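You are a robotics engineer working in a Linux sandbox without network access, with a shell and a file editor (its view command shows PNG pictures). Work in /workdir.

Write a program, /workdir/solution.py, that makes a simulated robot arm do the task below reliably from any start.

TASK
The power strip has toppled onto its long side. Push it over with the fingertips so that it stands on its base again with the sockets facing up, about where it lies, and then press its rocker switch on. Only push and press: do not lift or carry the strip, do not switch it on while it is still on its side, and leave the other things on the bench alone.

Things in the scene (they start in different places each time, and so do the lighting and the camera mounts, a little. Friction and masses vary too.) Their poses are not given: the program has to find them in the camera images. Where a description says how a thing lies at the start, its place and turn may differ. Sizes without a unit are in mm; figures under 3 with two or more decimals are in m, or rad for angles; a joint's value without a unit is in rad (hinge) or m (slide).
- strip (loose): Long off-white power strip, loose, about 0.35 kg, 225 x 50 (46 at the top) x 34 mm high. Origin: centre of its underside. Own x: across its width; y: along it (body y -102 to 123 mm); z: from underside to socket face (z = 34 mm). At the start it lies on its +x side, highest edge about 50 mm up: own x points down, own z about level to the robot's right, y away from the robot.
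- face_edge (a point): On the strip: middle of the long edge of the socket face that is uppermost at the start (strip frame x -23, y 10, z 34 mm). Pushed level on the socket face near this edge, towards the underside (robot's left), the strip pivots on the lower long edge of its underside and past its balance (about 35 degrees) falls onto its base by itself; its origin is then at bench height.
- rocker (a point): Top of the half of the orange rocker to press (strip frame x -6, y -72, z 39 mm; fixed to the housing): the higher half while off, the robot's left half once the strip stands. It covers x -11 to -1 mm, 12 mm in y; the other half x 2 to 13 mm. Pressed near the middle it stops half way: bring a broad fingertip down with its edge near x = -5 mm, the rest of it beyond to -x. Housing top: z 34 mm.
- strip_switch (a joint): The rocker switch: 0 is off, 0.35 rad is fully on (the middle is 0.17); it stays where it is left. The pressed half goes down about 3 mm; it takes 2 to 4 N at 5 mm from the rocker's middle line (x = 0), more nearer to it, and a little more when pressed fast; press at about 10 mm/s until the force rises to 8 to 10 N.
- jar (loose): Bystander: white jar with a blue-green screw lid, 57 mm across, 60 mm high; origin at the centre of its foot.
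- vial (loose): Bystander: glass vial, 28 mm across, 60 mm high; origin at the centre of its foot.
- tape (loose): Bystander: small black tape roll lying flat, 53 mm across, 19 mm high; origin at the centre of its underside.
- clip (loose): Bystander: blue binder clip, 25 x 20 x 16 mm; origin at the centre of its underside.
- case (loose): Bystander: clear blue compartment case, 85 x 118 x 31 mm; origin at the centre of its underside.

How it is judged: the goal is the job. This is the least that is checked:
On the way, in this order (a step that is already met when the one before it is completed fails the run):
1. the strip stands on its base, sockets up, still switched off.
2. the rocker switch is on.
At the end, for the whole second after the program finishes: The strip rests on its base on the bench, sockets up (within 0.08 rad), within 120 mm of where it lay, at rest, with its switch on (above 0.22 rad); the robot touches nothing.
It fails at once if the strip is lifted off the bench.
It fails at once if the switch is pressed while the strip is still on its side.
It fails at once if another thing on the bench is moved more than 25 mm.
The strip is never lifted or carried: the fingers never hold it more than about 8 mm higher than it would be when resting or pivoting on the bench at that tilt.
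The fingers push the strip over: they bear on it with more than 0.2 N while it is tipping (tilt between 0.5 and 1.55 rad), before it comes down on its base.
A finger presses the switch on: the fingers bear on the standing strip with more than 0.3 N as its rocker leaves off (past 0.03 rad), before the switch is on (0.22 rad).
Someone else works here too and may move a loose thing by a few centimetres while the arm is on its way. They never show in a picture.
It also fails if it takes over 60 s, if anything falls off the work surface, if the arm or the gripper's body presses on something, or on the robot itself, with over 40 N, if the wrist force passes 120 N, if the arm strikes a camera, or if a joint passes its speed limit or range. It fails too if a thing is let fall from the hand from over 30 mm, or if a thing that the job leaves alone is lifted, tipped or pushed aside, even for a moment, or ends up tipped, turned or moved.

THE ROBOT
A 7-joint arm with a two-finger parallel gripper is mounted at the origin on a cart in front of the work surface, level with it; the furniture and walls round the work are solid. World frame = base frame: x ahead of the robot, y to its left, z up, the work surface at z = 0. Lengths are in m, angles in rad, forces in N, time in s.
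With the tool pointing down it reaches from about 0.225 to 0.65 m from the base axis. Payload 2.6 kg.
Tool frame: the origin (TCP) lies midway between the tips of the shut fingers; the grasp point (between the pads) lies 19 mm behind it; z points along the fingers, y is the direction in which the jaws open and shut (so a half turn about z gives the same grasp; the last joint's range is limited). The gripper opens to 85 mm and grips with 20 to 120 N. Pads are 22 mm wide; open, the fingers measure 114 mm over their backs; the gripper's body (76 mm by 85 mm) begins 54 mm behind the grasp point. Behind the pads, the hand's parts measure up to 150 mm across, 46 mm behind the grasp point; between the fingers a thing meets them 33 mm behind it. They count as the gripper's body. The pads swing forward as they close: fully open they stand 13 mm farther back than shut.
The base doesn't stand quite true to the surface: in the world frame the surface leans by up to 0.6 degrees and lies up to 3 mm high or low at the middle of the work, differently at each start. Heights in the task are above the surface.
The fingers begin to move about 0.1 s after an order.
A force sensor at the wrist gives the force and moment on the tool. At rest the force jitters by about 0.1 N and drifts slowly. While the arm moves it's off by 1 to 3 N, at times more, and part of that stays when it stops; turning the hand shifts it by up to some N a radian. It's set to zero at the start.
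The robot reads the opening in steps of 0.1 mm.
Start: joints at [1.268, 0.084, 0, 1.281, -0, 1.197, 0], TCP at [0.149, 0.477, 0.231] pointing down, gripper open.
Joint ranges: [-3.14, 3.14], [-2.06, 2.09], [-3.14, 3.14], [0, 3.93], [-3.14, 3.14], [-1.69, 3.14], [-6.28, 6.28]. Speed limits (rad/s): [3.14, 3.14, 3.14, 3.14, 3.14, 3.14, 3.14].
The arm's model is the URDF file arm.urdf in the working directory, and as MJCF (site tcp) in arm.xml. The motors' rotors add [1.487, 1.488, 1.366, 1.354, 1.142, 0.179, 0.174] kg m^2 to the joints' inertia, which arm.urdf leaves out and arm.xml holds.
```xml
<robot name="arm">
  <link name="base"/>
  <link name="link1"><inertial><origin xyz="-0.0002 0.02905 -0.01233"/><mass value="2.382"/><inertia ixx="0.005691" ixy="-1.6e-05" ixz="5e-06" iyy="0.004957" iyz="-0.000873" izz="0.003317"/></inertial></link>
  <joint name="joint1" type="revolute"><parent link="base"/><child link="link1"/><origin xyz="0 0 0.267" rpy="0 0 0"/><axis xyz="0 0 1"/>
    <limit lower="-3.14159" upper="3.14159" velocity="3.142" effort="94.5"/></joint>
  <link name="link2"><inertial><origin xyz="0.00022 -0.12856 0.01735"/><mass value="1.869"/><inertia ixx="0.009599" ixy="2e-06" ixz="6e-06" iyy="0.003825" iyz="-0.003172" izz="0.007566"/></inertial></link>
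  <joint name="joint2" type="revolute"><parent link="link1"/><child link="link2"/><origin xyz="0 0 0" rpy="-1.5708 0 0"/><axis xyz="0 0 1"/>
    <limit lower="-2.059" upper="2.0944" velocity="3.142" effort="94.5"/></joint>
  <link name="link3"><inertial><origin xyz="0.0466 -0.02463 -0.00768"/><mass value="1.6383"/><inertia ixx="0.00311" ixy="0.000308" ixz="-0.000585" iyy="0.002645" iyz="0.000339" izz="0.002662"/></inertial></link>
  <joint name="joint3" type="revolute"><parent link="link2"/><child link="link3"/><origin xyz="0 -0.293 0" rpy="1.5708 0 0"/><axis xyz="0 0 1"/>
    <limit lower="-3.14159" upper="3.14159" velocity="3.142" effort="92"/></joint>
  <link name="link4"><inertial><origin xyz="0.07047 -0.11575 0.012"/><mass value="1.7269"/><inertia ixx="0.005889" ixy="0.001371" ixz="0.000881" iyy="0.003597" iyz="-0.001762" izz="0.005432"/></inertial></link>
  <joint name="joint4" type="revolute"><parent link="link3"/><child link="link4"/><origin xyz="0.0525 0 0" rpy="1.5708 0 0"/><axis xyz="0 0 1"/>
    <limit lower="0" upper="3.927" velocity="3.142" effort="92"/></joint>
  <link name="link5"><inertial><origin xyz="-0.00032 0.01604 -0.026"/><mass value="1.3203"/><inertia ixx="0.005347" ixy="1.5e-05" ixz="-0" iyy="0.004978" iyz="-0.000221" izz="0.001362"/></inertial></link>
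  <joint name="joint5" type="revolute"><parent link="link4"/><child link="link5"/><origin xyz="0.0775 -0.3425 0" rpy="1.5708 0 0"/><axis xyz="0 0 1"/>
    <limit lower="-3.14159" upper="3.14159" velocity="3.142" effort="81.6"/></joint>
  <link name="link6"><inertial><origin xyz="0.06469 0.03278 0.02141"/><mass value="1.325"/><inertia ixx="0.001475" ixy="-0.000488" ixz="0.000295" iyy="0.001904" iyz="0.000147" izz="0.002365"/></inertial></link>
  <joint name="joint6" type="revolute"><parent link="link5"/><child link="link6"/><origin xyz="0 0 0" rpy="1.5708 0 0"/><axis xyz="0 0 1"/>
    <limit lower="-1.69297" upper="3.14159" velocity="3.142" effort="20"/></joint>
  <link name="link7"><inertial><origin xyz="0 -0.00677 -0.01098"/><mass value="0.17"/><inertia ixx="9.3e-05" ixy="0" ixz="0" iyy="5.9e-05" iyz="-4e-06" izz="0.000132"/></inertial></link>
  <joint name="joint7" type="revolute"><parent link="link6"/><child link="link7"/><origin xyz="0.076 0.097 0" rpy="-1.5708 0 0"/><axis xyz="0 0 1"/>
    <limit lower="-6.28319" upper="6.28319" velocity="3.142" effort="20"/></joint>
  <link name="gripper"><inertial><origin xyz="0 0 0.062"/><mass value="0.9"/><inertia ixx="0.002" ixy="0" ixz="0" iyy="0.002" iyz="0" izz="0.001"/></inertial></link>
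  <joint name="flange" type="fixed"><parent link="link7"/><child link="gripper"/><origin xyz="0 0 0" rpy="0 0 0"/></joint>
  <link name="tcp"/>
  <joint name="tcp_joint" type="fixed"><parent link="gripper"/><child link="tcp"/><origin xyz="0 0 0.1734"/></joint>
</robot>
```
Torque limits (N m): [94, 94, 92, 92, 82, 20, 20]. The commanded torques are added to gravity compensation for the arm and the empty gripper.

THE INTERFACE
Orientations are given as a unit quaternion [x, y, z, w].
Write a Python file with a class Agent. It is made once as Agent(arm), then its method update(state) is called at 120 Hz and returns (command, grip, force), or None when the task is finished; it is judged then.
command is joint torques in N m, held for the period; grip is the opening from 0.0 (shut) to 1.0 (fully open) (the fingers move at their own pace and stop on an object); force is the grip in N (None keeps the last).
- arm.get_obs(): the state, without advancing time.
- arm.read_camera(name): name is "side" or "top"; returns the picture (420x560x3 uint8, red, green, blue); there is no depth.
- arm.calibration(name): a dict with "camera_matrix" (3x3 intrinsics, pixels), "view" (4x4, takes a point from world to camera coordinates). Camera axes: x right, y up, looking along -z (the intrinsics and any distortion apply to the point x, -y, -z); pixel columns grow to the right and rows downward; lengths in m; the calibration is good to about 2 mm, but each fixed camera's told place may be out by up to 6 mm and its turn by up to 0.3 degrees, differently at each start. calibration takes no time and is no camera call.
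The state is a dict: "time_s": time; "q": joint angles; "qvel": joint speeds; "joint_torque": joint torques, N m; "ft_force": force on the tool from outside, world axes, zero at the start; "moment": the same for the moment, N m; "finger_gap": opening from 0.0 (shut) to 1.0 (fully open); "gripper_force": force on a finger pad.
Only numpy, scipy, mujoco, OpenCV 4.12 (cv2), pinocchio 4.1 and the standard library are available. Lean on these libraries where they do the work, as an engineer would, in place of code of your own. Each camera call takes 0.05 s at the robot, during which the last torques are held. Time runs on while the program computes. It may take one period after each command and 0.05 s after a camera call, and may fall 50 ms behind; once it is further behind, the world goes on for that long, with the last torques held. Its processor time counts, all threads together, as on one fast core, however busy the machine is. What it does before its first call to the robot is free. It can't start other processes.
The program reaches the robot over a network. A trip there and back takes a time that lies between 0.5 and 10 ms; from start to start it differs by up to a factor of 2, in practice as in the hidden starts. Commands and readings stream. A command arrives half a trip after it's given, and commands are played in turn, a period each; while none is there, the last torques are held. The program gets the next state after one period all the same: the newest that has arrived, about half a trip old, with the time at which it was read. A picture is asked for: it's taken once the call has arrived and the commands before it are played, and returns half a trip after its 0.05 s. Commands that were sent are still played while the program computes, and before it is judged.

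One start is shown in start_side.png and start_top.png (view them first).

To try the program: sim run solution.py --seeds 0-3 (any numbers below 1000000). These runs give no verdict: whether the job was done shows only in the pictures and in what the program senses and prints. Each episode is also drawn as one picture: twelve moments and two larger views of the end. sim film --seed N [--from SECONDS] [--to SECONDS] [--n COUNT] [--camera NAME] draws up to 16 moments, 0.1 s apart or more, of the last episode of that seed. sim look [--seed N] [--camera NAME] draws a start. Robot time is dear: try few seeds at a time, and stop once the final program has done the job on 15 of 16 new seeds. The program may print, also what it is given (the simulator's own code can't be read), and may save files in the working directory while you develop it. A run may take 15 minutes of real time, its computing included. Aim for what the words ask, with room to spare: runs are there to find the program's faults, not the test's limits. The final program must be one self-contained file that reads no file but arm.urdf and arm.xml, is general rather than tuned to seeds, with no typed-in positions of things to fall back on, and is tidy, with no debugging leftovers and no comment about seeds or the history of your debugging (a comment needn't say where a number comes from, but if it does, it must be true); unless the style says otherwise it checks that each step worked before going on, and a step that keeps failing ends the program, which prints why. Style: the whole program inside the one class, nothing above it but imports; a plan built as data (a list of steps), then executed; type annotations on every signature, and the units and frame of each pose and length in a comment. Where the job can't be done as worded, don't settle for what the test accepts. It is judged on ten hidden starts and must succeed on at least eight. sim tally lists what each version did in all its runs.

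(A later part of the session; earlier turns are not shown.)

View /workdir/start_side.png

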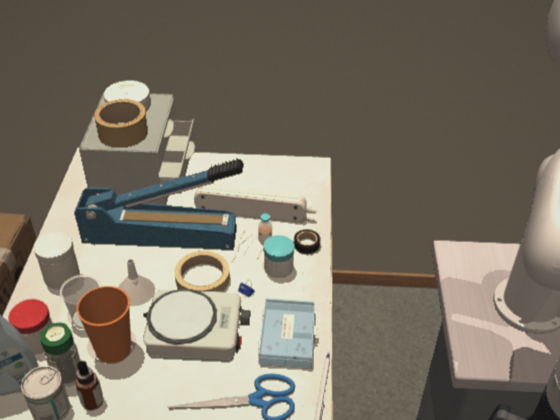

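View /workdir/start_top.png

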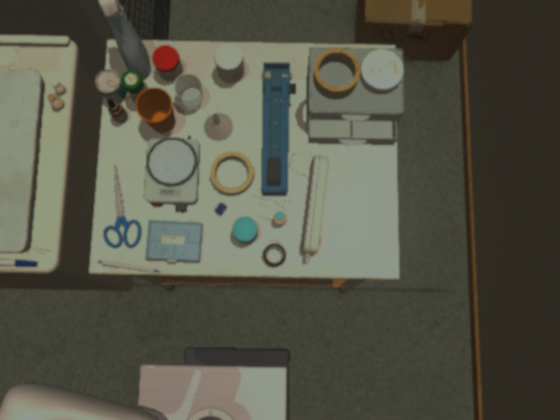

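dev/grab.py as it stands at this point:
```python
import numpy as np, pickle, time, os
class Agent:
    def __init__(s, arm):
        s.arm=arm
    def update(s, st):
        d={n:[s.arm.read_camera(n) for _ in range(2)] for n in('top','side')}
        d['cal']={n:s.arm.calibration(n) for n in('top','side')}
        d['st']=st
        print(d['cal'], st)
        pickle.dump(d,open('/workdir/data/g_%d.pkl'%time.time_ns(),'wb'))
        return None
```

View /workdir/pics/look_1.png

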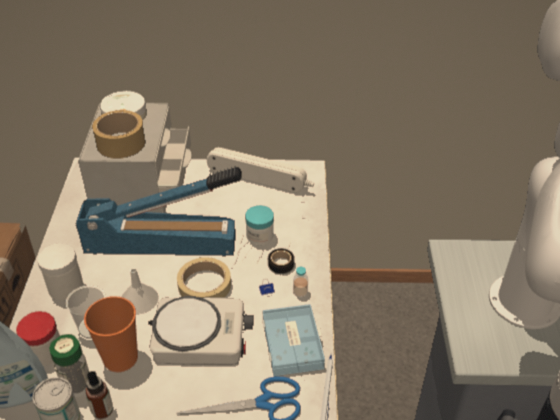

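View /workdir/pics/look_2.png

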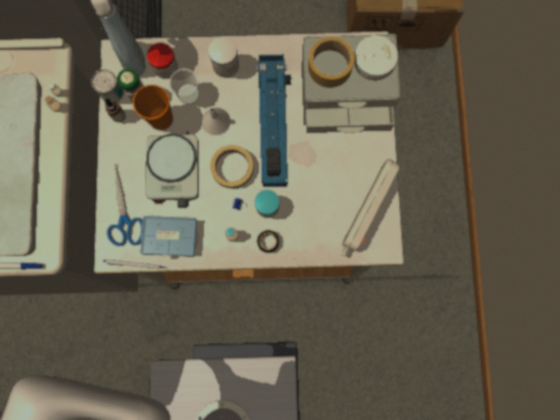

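```bash
cd /workdir; sed -i '/print(d/d' dev/grab.py; sim run dev/grab.py --seeds 2-23 | tail -1
cat > dev/common.py <<'E'
import numpy as np, pickle, glob, cv2
def load(pat='/workdir/data/g_*.pkl'):
    return [pickle.load(open(f,'rb')) for f in sorted(glob.glob(pat))]
def proj(cal,P):
    P=np.asarray(P,float); c=P@cal['view'][:3,:3].T+cal['view'][:3,3]
    c=c*[1,-1,-1]; u=c@cal['camera_matrix'].T
    return u[...,:2]/u[...,2:]
def ortho(img,cal,z,x0=.2,x1=.65,y0=-.45,y1=0.05,res=.001):
    xs=np.arange(x1,x0,-res); ys=np.arange(y1,y0,-res)
    X,Y=np.meshgrid(xs,ys,indexing='ij')
    uv=proj(cal,np.stack([X,Y,np.full_like(X,z)],-1)).astype(np.float32)
    return cv2.remap(img,uv[...,0],uv[...,1],cv2.INTER_CUBIC)
E
cd dev; python -c "
from common import *
D=load()
t=[cv2.resize(d['top'][0][110:290,240:430],None,fx=1.7,fy=1.7,interpolation=cv2.INTER_CUBIC) for d in D]
cv2.imwrite('/tmp/a.png',np.vstack([np.hstack(t[i:i+6]) for i in range(0,24,6)])[...,::-1])
t=[cv2.resize(d['side'][0][120:280,160:350],None,fx=1.7,fy=1.7,interpolation=cv2.INTER_CUBIC) for d in D]
cv2.imwrite('/tmp/b.png',np.vstack([np.hstack(t[i:i+6]) for i in range(0,24,6)])[...,::-1])
for n in('top','side'): print(np.linalg.inv(D[0]['cal'][n]['view'])[:3,3], (D[0][n][0].astype(float)-D[0][n][1]).std())
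"
```

View /tmp/a.png

View /tmp/b.png

```text
22 run
[ 0.2306314  -0.13138868  1.34507278] 1.2282371602847608
[0.4375076  0.84414579 0.96405193] 0.9315900052902372
```

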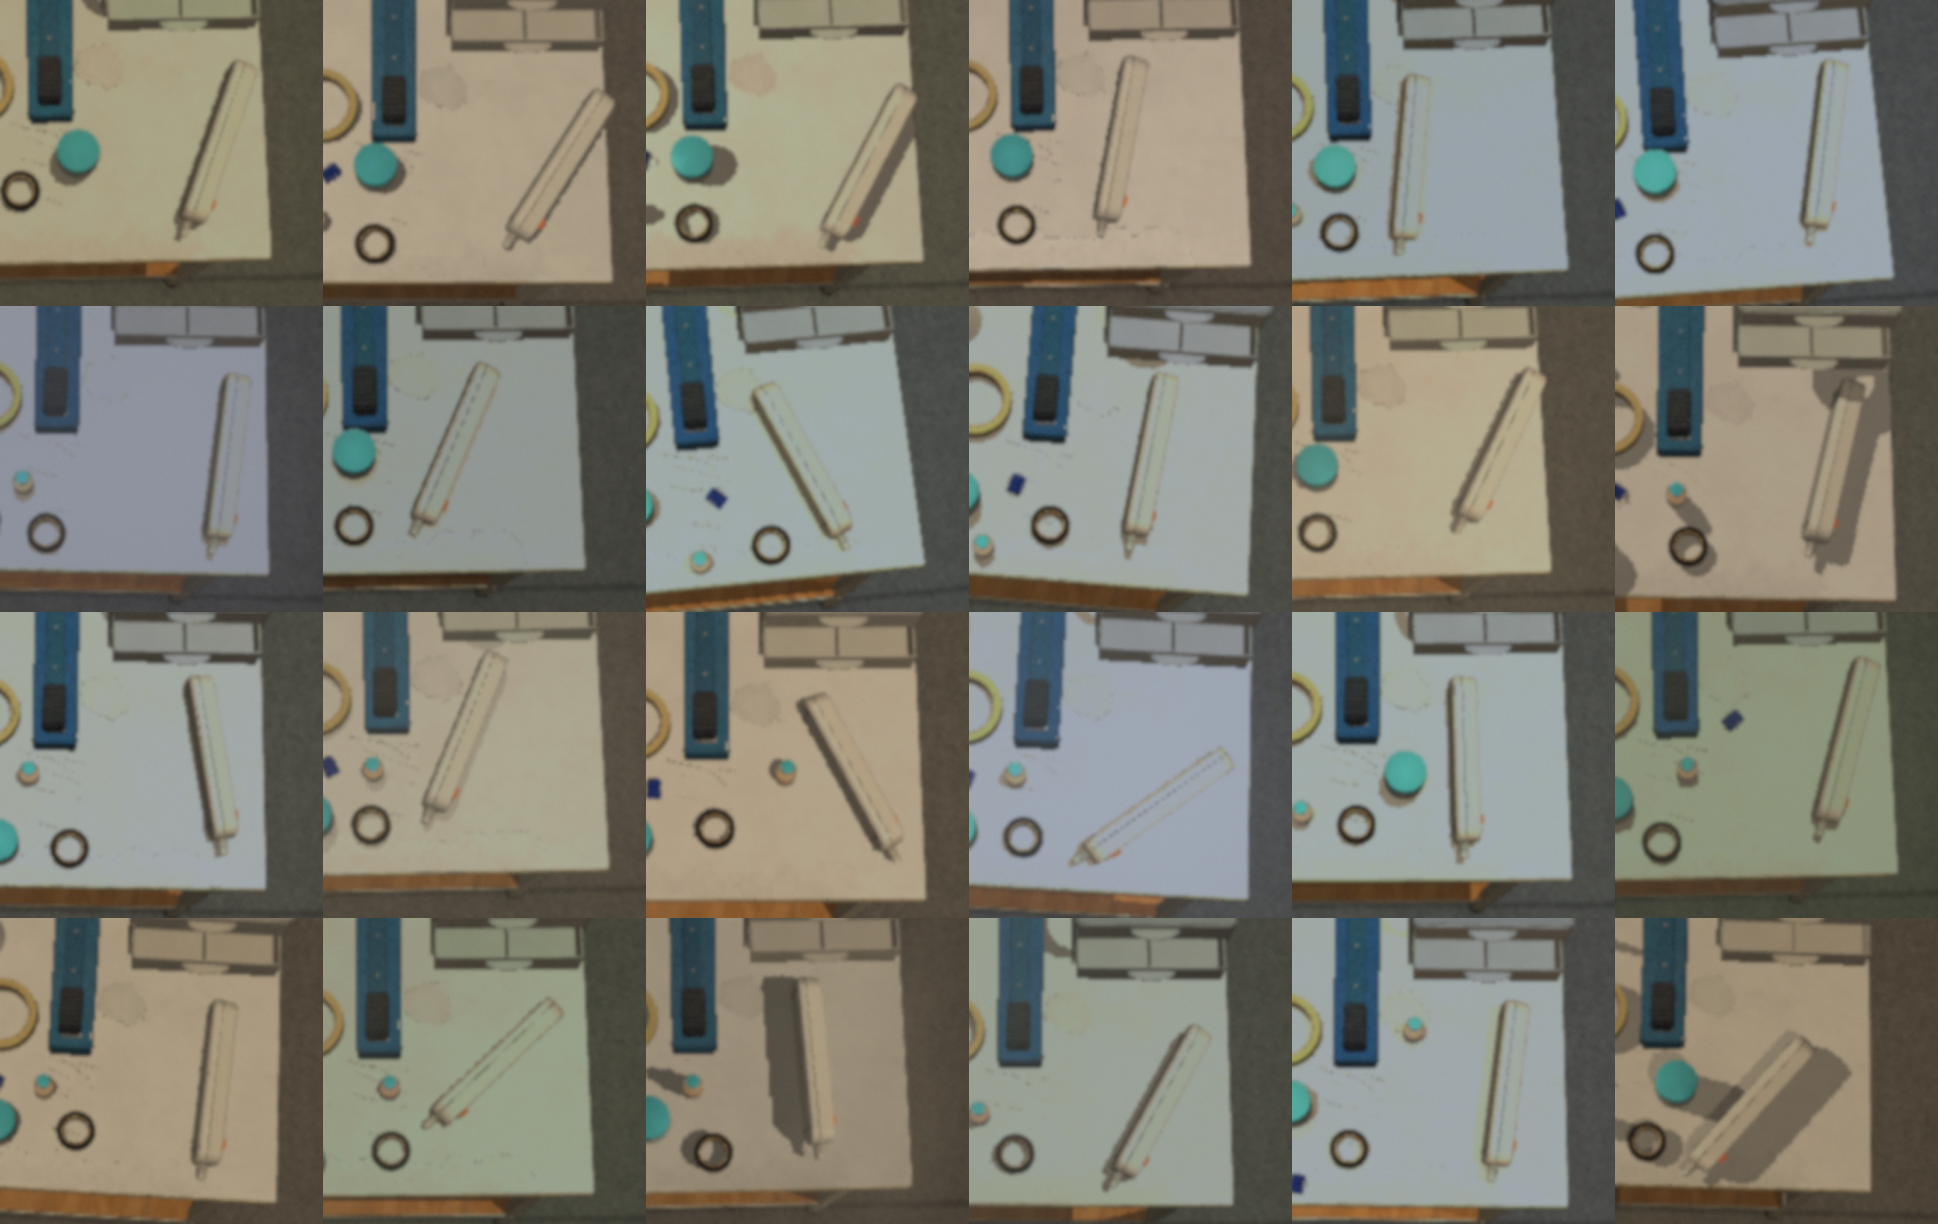

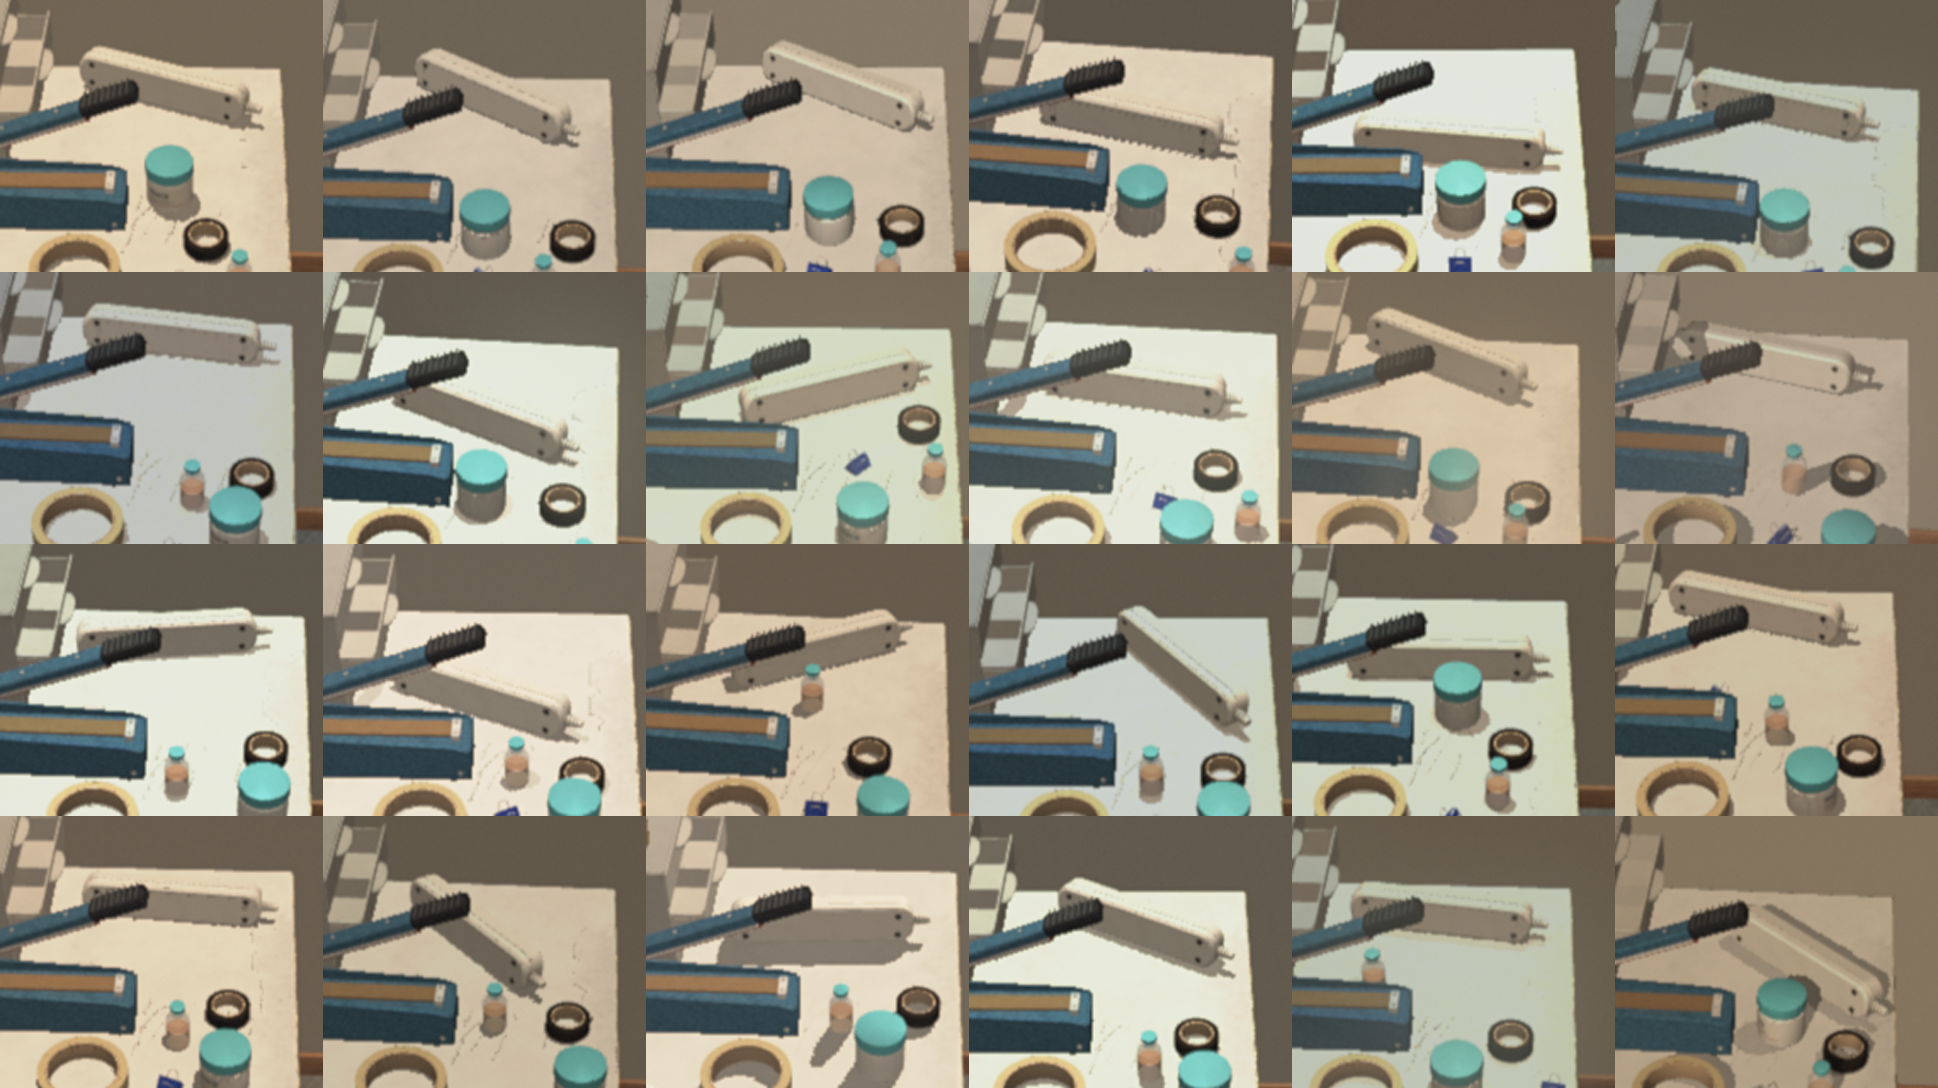

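```bash
cd /workdir/dev; python -c "
from common import *
D=load()
t=[]
for i in (6,11,12,14,15,20,23,10):
    d=D[i]; im=(d['top'][0].astype(np.float32)+d['top'][1])/2
    o=ortho(im,d['cal']['top'],.045,.27,.6,-.42,-.12,.0006)
    o=o/np.median(o.reshape(-1,3),0)*170
    o=np.clip((o-170)*1.6+170,0,255).astype(np.uint8)
    for k in range(0,33,5): pass
    t.append(o[:550,:500])
cv2.imwrite('/tmp/a.png',np.vstack([np.hstack(t[i:i+4]) for i in (0,4)])[...,::-1])
d=D[0]
o=ortho(d['top'][0],d['cal']['top'],0,-.1,.9,-.6,.5,.001).copy()
for k in range(0,11): cv2.line(o,(k*100,0),(k*100,999),(255,0,0),1);cv2.line(o,(0,k*100),(1100,k*100),(255,0,0),1)
cv2.imwrite('/tmp/b.png',o[...,::-1])
"
```

View /tmp/a.png

View /tmp/b.png

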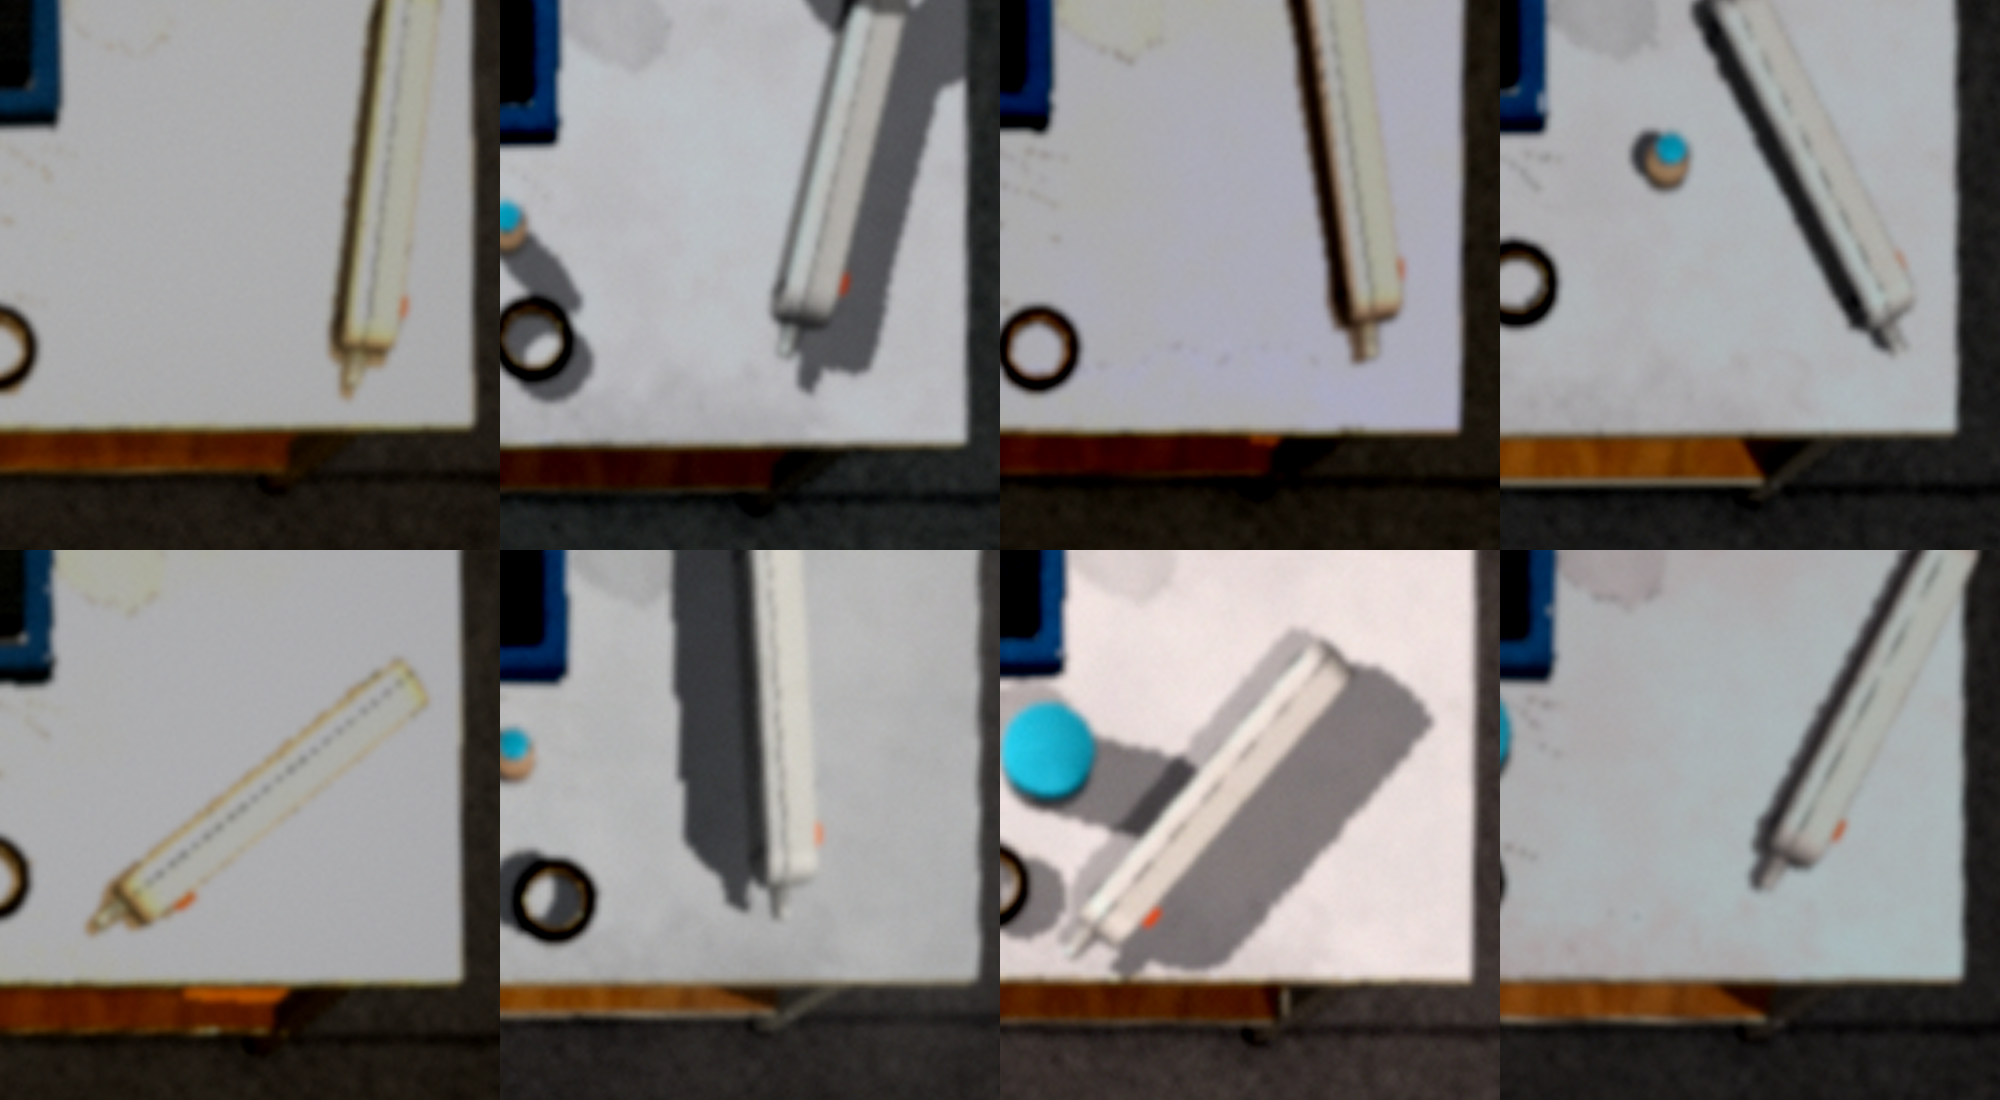

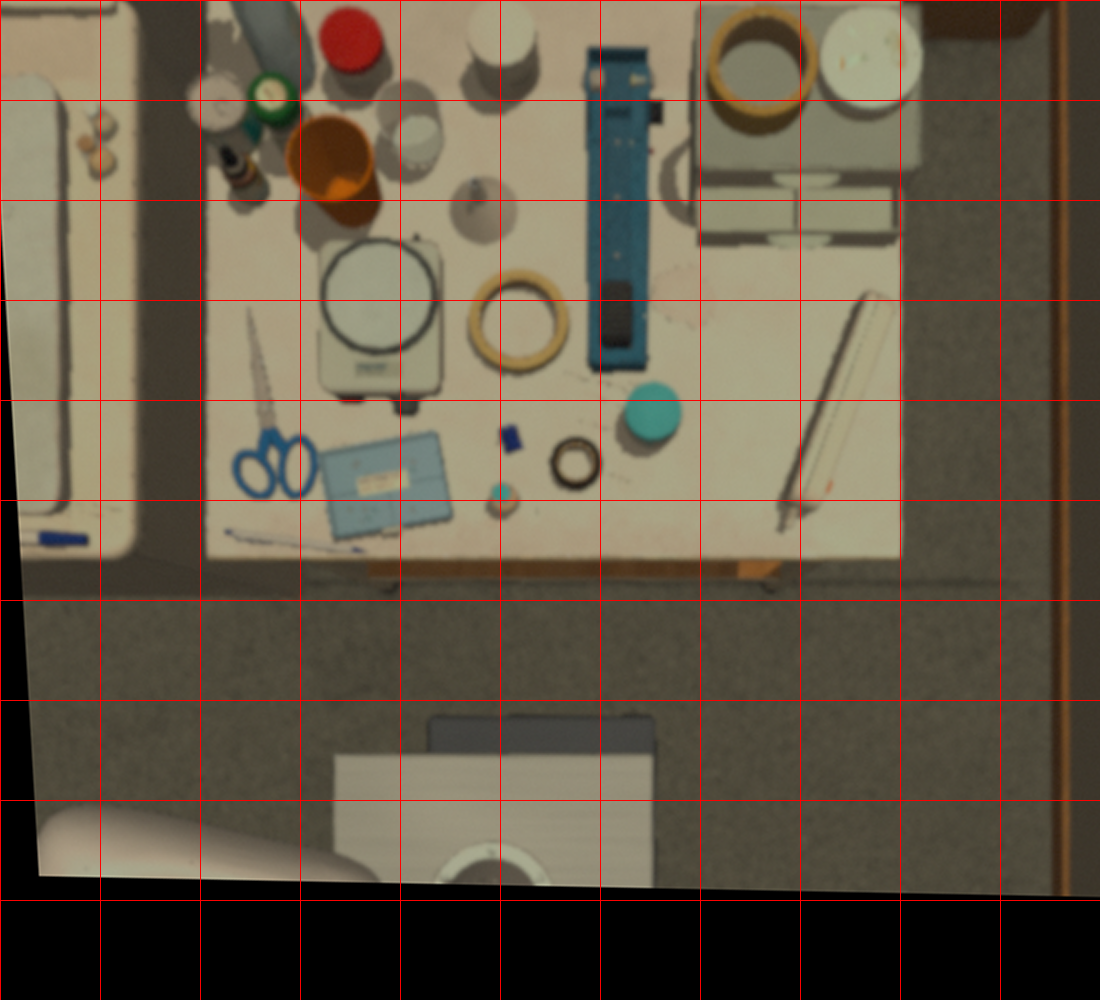

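```bash
cd /workdir/dev; cat > det0.py <<'E'
from common import *
from scipy import ndimage as ni
import time
def back(cal,uv,z):
    T=np.linalg.inv(cal['view']); uv=np.atleast_2d(uv)
    r=np.c_[uv,np.ones(len(uv))]@np.linalg.inv(cal['camera_matrix']).T*[1,-1,-1]@T[:3,:3].T
    return T[:3,3]+r*((z-T[2,3])/r[:,2])[:,None]
def dog(a,s1,s2): return cv2.GaussianBlur(a,(0,0),s1)-cv2.GaussianBlur(a,(0,0),s2)
def samp(a,uv):
    sh=uv.shape[:-1]; uv=uv.reshape(-1,sh[-1],2).astype(np.float32)
    return cv2.remap(a,uv,None,cv2.INTER_LINEAR).reshape(sh)
def detect(d):
    im=np.mean(d['top'],0).astype(np.float32); cal=d['cal']['top']
    L=np.log(im+8); red=L[...,0]-L[...,1]; g=L.mean(2)
    r=dog(red,1.,3.)
    pk=np.argwhere((r==cv2.dilate(r,np.ones((7,7))))&(r>.015))[:,::-1]
    P=back(cal,pk,.03); k=(np.hypot(*P[:,:2].T)<.7)&(P[:,0]>.2)
    out=[]
    yaw=np.radians(np.arange(-80,80,1.)); 
    for p,u in zip(P[k],pk[k]):
        a=np.stack([np.cos(yaw),np.sin(yaw),0*yaw],-1); n=np.stack([np.sin(yaw),-np.cos(yaw),0*yaw],-1)
        s=np.linspace(-.01,.175,24); t=np.arange(-.052,.013,.001)
        Q=np.array([p[0],p[1],.05])+a[:,None,None]*s[None,None,:,None]+n[:,None,None]*t[None,:,None,None]
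        v=samp(g,proj(cal,Q))
        rid=np.minimum(v[:,:-8],v[:,8:])-v[:,4:-4]
        sc=np.clip(rid,-.03,.03).mean(2); tt=t[4:-4]
        m=(tt>-.032)&(tt<-.02)
        i,j=np.unravel_index(sc[:,m].argmax(),sc[:,m].shape)
        out.append((sc[:,m][i,j],r[u[1],u[0]],np.degrees(yaw[i]),tt[m][j],p[0],p[1]))
    return sorted(out)[::-1]
if __name__=='__main__':
  np.set_printoptions(precision=3,suppress=True,linewidth=200)
  for i,d in enumerate(load()):
    t=time.time();o=detect(d);print(i,len(o),np.array(o[0]),np.array(o[1]),round(time.time()-t,2))
E
python det0.py
```

```text
0 179 [  0.03    0.022 -21.     -0.031   0.395  -0.31 ] [  0.029   0.11  -21.     -0.022   0.408  -0.324] 2.1
1 141 [  0.03    0.22  -33.     -0.021   0.42   -0.315] [  0.018   0.077 -32.     -0.03    0.339  -0.276] 1.67
2 242 [  0.024   0.235 -30.     -0.022   0.402  -0.317] [ 0.02   0.053 12.    -0.028  0.47   0.178] 2.87
3 126 [  0.03    0.15  -12.     -0.021   0.43   -0.247] [  0.015   0.058 -12.     -0.026   0.328  -0.231] 1.42
4 265 [ 0.03   0.138 -8.    -0.022  0.416 -0.214] [ 0.027  0.061 -7.    -0.025  0.392 -0.2  ] 3.0
5 241 [  0.029   0.112 -13.     -0.023   0.434  -0.333] [  0.027   0.059 -12.     -0.028   0.409  -0.318] 2.73
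6 256 [ 0.029  0.087 -7.    -0.022  0.417 -0.364] [ 0.027  0.037 -8.    -0.028  0.395 -0.348] 2.74
7 260 [  0.028   0.159 -25.     -0.022   0.428  -0.225] [  0.027   0.044 -24.     -0.03    0.411  -0.212] 2.88
8 269 [ 0.027  0.065 22.    -0.028  0.401 -0.311] [ 0.022  0.085 22.    -0.023  0.43  -0.313] 3.12
9 273 [ 0.03   0.127 -7.    -0.022  0.444 -0.276] [ 0.027  0.042 -8.    -0.031  0.421 -0.264] 3.12
10 158 [  0.029   0.022 -27.     -0.027   0.418  -0.306] [  0.025   0.121 -27.     -0.021   0.433  -0.325] 1.88
11 177 [  0.027   0.177 -14.     -0.023   0.433  -0.33 ] [ 0.021  0.107 -1.    -0.022  0.541 -0.156] 2.12
12 252 [ 0.029  0.074  8.    -0.024  0.443 -0.363] [ 0.027  0.046  8.    -0.032  0.418 -0.356] 2.95
13 136 [  0.028   0.154 -23.     -0.021   0.449  -0.211] [  0.013   0.08  -79.     -0.03    0.421   0.171] 1.58
14 161 [ 0.023  0.043 27.    -0.023  0.447 -0.363] [ 0.016  0.092  0.    -0.021  0.576 -0.126] 1.95
15 246 [  0.03    0.144 -51.     -0.032   0.391  -0.232] [  0.026   0.043 -51.     -0.022   0.383  -0.206] 2.97
16 258 [ 0.028  0.108  1.    -0.021  0.422 -0.293] [ 0.027  0.053  0.    -0.025  0.394 -0.279] 3.08
17 242 [  0.03    0.043 -16.     -0.029   0.413  -0.325] [  0.03    0.111 -17.     -0.022   0.43   -0.339] 2.88
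18 157 [ 0.028  0.101 -5.    -0.022  0.416 -0.327] [ 0.018  0.06  12.    -0.028  0.421  0.172] 1.88
19 237 [  0.03    0.176 -46.     -0.032   0.455  -0.23 ] [  0.027   0.049 -46.     -0.023   0.443  -0.205] 2.84
20 126 [ 0.023  0.089  3.    -0.025  0.433 -0.314] [ 0.021  0.078  0.    -0.021  0.583 -0.14 ] 1.51
21 229 [  0.027   0.043 -29.     -0.03    0.39   -0.269] [  0.027   0.144 -29.     -0.022   0.406  -0.287] 2.86
22 251 [ 0.03   0.103 -8.    -0.022  0.423 -0.336] [ 0.027  0.056 -8.    -0.029  0.398 -0.322] 3.07
23 154 [ 0.025  0.09   0.    -0.021  0.595 -0.161] [  0.024   0.238 -41.     -0.021   0.382  -0.212] 1.9
```

```bash
cd /workdir/dev; cat > al.py <<'E'
from det0 import *
D=load();T=[];S=[];PP=[]
for i,d in enumerate(D):
    o=[c for c in detect(d) if c[0]>.0215 and c[4]<.5]
    c=max(o,key=lambda c:c[1]); y=np.radians(c[2])
    a=np.array([np.cos(y),np.sin(y),0]);n=np.array([np.sin(y),-np.cos(y),0])
    org=np.array([c[4],c[5],0])+.072*a+n*(c[3]-.012)
    PP.append((org,y))
    s=np.arange(.16,-.15,-.001);t=np.arange(-.09,.06,.001)
    Q=org+s[:,None,None]*a+t[None,:,None]*n
    def view(name,Q):
        im=np.mean(d[name],0).astype(np.float32)
        return cv2.remap(im,proj(d['cal'][name],Q).astype(np.float32),None,cv2.INTER_CUBIC)
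    T.append((view('top',Q+[0,0,.047]),view('top',Q+[0,0,.015])))
    z=np.arange(.09,-.03,-.001)
    S.append(view('side',org+s[None,:,None]*a+z[:,None,None]*np.array([0,0,1.])))
pickle.dump(PP,open('/tmp/pp.pkl','wb'))
m=np.mean([t[0]/t[0].mean((0,1))*150 for t in T],0)
m=cv2.resize(np.clip((m-150)*2+150,0,255).astype(np.uint8),None,fx=4,fy=4,interpolation=cv2.INTER_CUBIC)
for k in range(0,15): cv2.line(m,(k*40,0),(k*40,20),(255,0,0))
for k in range(0,31): cv2.line(m,(0,k*40),(20,k*40),(255,0,0))
cv2.imwrite('/tmp/m.png',m[...,::-1])
t=[np.clip(x[1]*1.3,0,255).astype(np.uint8)[:310,:150].copy() for x in T]
for x in t: cv2.rectangle(x,(40,37),(90,262),(255,0,0))
cv2.imwrite('/tmp/a.png',cv2.resize(np.vstack([np.hstack(t[i:i+12]) for i in (0,12)]),None,fx=1.1,fy=1.1)[...,::-1])
t=[np.clip(x,0,255).astype(np.uint8)[:120,:310].copy() for x in S]
for x in t: cv2.rectangle(x,(37,40),(262,90),(255,0,0))
cv2.imwrite('/tmp/b.png',cv2.resize(np.vstack([np.hstack(t[i:i+4]) for i in range(0,24,4)]),None,fx=1.5,fy=1.5)[...,::-1])
E
OMP_NUM_THREADS=1 OPENBLAS_NUM_THREADS=1 python al.py
```

View /tmp/m.png

View /tmp/a.png

View /tmp/b.png

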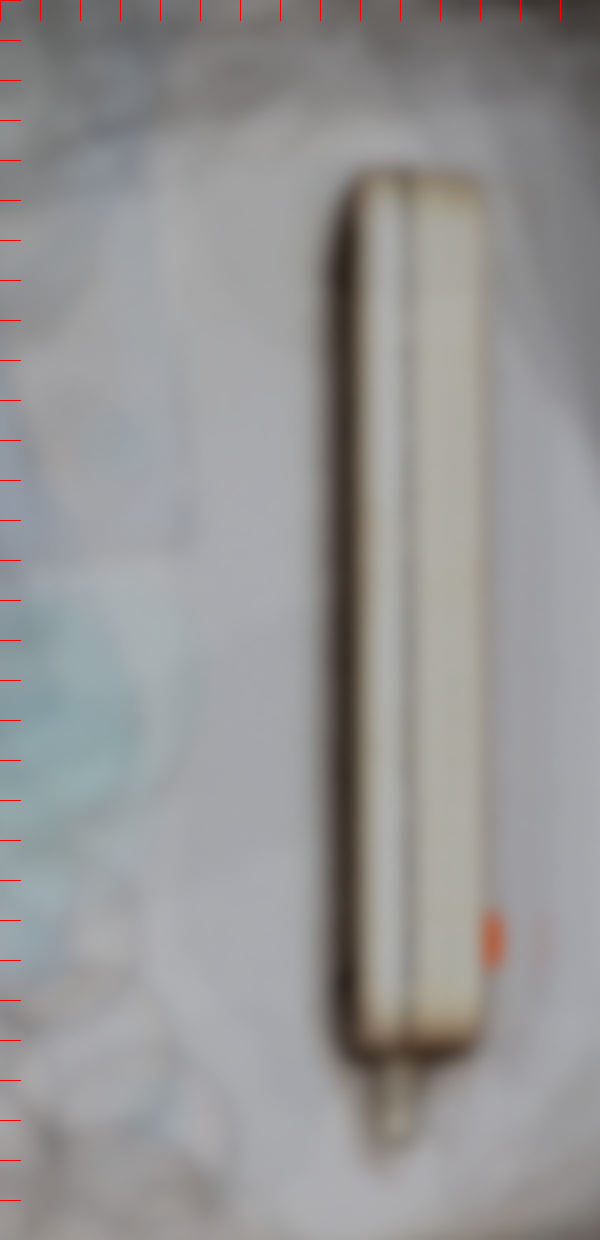

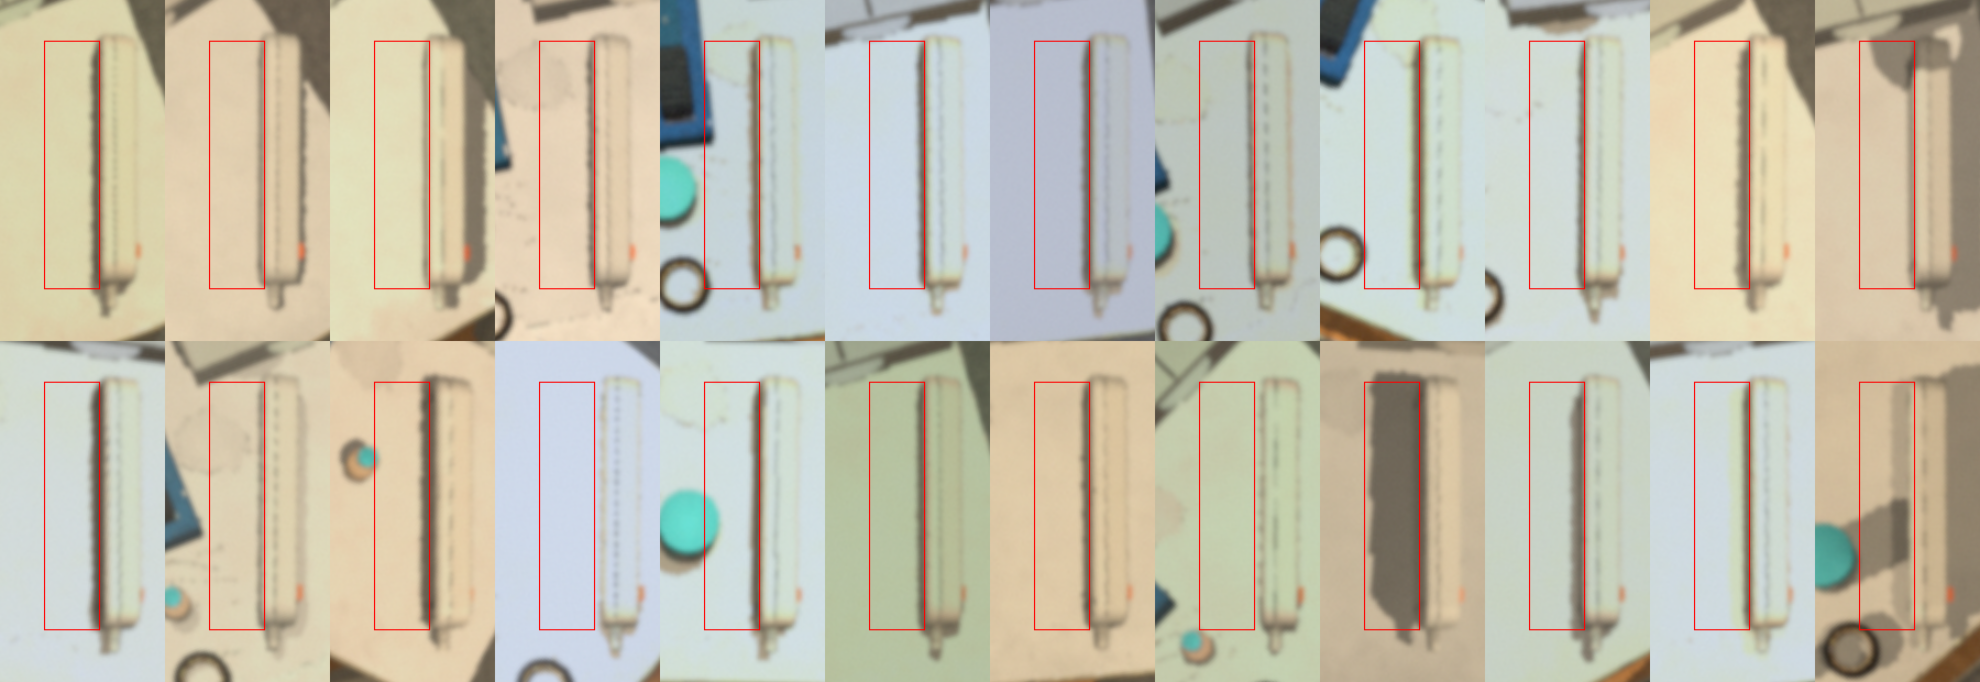

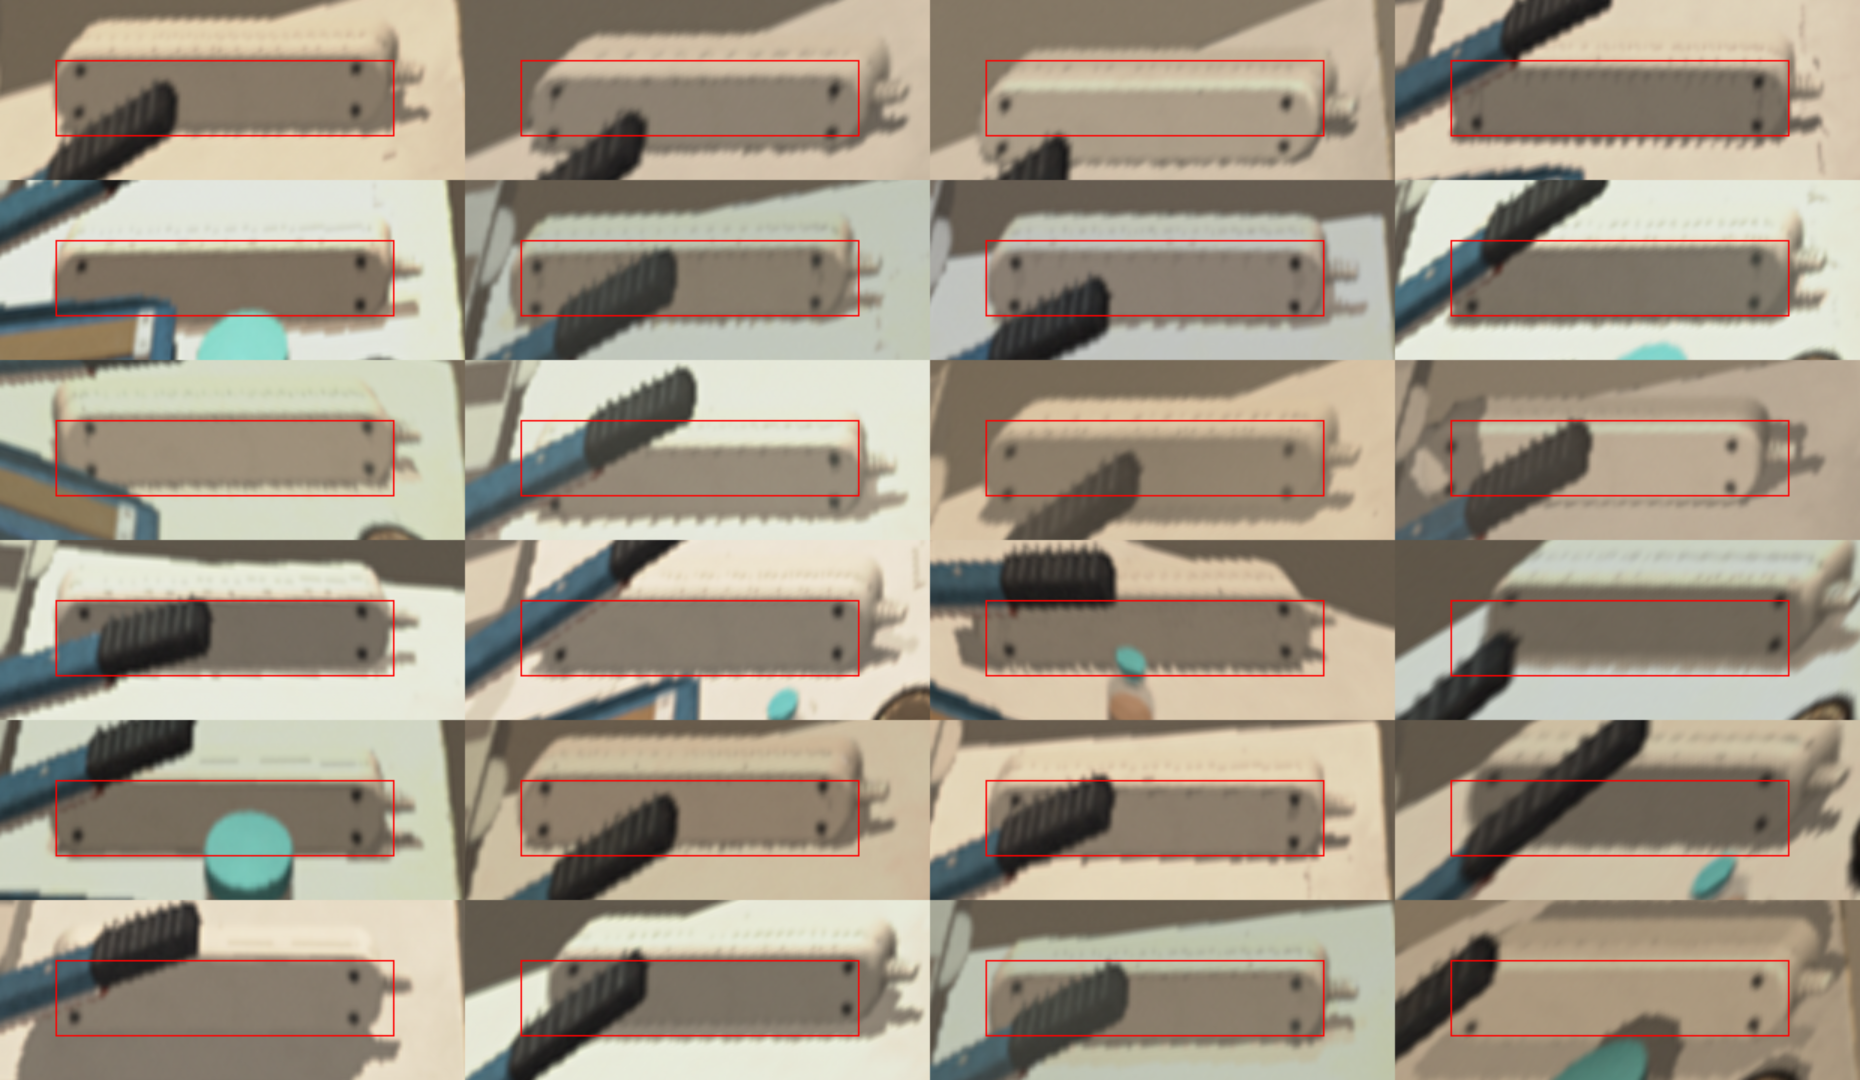

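```bash
cd /workdir/dev; cat > exp1.py <<'E'
import numpy as np, mujoco, pickle, time
from scipy.spatial.transform import Rotation as Rot
class Agent:
    def __init__(s, arm):
        s.arm=arm; s.m=mujoco.MjModel.from_xml_path('/workdir/arm.xml'); s.d=mujoco.MjData(s.m)
        s.g=None; s.log=[]; s.grip=0.; s.I=np.zeros(7); s.pics=[]; s.tag=''
    def fk(s,q):
        s.d.qpos[:]=q; mujoco.mj_kinematics(s.m,s.d); mujoco.mj_comPos(s.m,s.d)
        J=np.zeros((6,7)); mujoco.mj_jacSite(s.m,s.d,J[:3],J[3:],0)
        return s.d.site_xpos[0].copy(), s.d.site_xmat[0].reshape(3,3).copy(), J
    def ik(s,p,R,q,n=2):
        for _ in range(n):
            p0,R0,J=s.fk(q); e=np.r_[p-p0,Rot.from_matrix(R@R0.T).as_rotvec()]
            k=[0,1,3,4,5,6]; dq=np.zeros(7); dq[k]=np.linalg.solve(J[:,k].T@J[:,k]+1e-6*np.eye(6),J[:,k].T@e)
            q=q+dq*min(1,.3/max(abs(dq).max(),1e-9))
        return q
    def R(s,yaw): return Rot.from_euler('xz',[np.pi,yaw]).as_matrix()
    def jm(s,q1,T):
        q0=s.qr; n=int(T*120)
        for i in range(1,n+1):
            u=i/n; yield q0+(q1-q0)*u**3*(10-15*u+6*u*u)
    def lin(s,dp,v):
        p0,R,_=s.fk(s.qr); L=np.linalg.norm(dp); x=0; w=0
        while x<L-1e-5:
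            w=min(v,w+.3/120,np.sqrt(2*.3*(L-x))); x=min(L,x+w/120)
            yield s.ik(p0+np.array(dp)*x/L,R,s.qr)
    def wait(s,T):
        for _ in range(int(T*120)): yield s.qr
    def pic(s):
        s.pics.append(({n:s.arm.read_camera(n) for n in('top','side')},s.st['q'],s.st['time_s']))
    def plan(s):
        s.pic()
        q=s.qr.copy(); q[0]=-.3;q[6]=-.3
        q=s.ik(np.array([.43,-.25,.2]),s.R(0),q,30)
        yield from s.jm(q,2.2); yield from s.wait(.6); s.pic(); yield from s.wait(.4)
        for dp,v in(([0,0,-.07],.1),([0,0,-.015],.01),([0,.015,0],.01),([0,-.015,0],.01),([0,.02,0],.02),([0,0,.02],.02)):
            yield from s.lin(dp,v); yield from s.wait(.4)
        q=s.qr.copy(); q[6]+=np.pi/2
        yield from s.jm(q,1.2); yield from s.wait(.3); s.pic(); s.grip=1.; yield from s.wait(1.2); s.pic()
        q=s.qr.copy(); q[6]-=np.pi/2
        yield from s.jm(q,1.2); yield from s.wait(.3); s.pic()
    def update(s,st):
        s.st=st
        if s.g is None:
            s.qr=st['q'].copy(); s.vr=np.zeros(7); s.g=s.plan()
        qn=next(s.g,None)
        if qn is None:
            pickle.dump((s.log,s.pics,{n:s.arm.calibration(n) for n in('top','side')}),open('/workdir/data/e1.pkl','wb')); return None
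        v=(qn-s.qr)*120; a=(v-s.vr)*120; e=s.qr-st['q']; 
        p=s.fk(st['q'])[0]; pr=s.fk(s.qr)[0]
        s.d.qpos[:]=st['q']; s.d.qvel[:]=v; mujoco.mj_forward(s.m,s.d); M=np.zeros((7,7)); mujoco.mj_fullM(s.m,M,s.d.qM) if hasattr(s.d,'qM') else mujoco.mj_fullM(s.m,s.d,M)
        w=22.
        s.I+=e/120*w*w*5
        tau=M@(np.clip(a,-20,20)+w*w*e+1.7*w*(s.vr-st['qvel'])+s.I)
        s.log.append(np.r_[st['time_s'],p,pr,st['ft_force'],st['moment'],e,v,tau,st['finger_gap']])
        s.qr=qn; s.vr=v
        return tau,s.grip,20.
E
cd ..; sim run dev/exp1.py --seeds 0; python -c "import matplotlib" ; python -c "import mujoco;print(mujoco.__version__)"
```

```text
seed 0: stopped at 0.12 s: the program stopped with an error, or used up its computing time (0.12 s)
  peaks (forces smoothed over 0.04 s; joint_speed as a share of its limit): {'wrist_N': 0.02, 'joint_speed': 0.0}
  printed:
    Traceback (most recent call last):
      File "/workdir/dev/exp1.py", line 51, in update
        s.d.qpos[:]=st['q']; s.d.qvel[:]=v; mujoco.mj_forward(s.m,s.d); M=np.zeros((7,7)); mujoco.mj_fullM(s.m,M,s.d.qM) if hasattr(s.d,'qM') else mujoco.mj_fullM(s.m,s.d,M)
                                                                                           ~~~~~~~~~~~~~~~^^^^^^^^^^^^^^
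    TypeError: mj_fullM(): incompatible function arguments. The following argument types are supported:
        1. (m: mujoco._structs.MjModel, d: mujoco._structs.MjData, dst: typing.Annotated[numpy.typing.NDArray[numpy.float64], "[m, n]", "flags.writeable", "flags.c_contiguous"]) -> None
    
    Invoked with: <mujoco._structs.MjModel object at 0x7f750a5f0a70>, array([[0., 0., 0., 0., 0., 0., 0.],
           [0., 0., 0., 0., 0., 0., 0.],
           [0., 0., 0., 0., 0., 0., 0.],
           [0., 0., 0., 0., 0., 0., 0.],
           [0., 0., 0., 0., 0., 0., 0.],
           [0., 0., 0., 0., 0., 0., 0.],
           [0., 0., 0., 0., 0., 0., 0.]]), array([ 2.39903600e+00,  2.86181014e+00,  1.59092476e-02,  2.19017073e+00,
            1.68512808e-02,  8.57864338e-01,  2.00636409e+00, -1.38823941e-03,
           -6.83968927e-01, -1.73677079e-03,  1.15904435e+00,  5.02232144e-03,
            6.10004720e-02, -4.74270163e-03,  6.17359888e-02,  2.20583734e-01,
           -1.83581135e-03, -1.10184714e-01,  7.39902351e-04,  6.51098289e-02,
            8.80747222e-04,  1.75139792e-01, -9.50046047e-05,  4.15688325e-04,
            1.55715048e-04, -1.13589110e-03,  1.75354001e-04, -1.13979807e-03])
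1 run
3.10.0
Traceback (most recent call last):
  File "<string>", line 1, in <module>
    import matplotlib
ModuleNotFoundError: No module named 'matplotlib'
```

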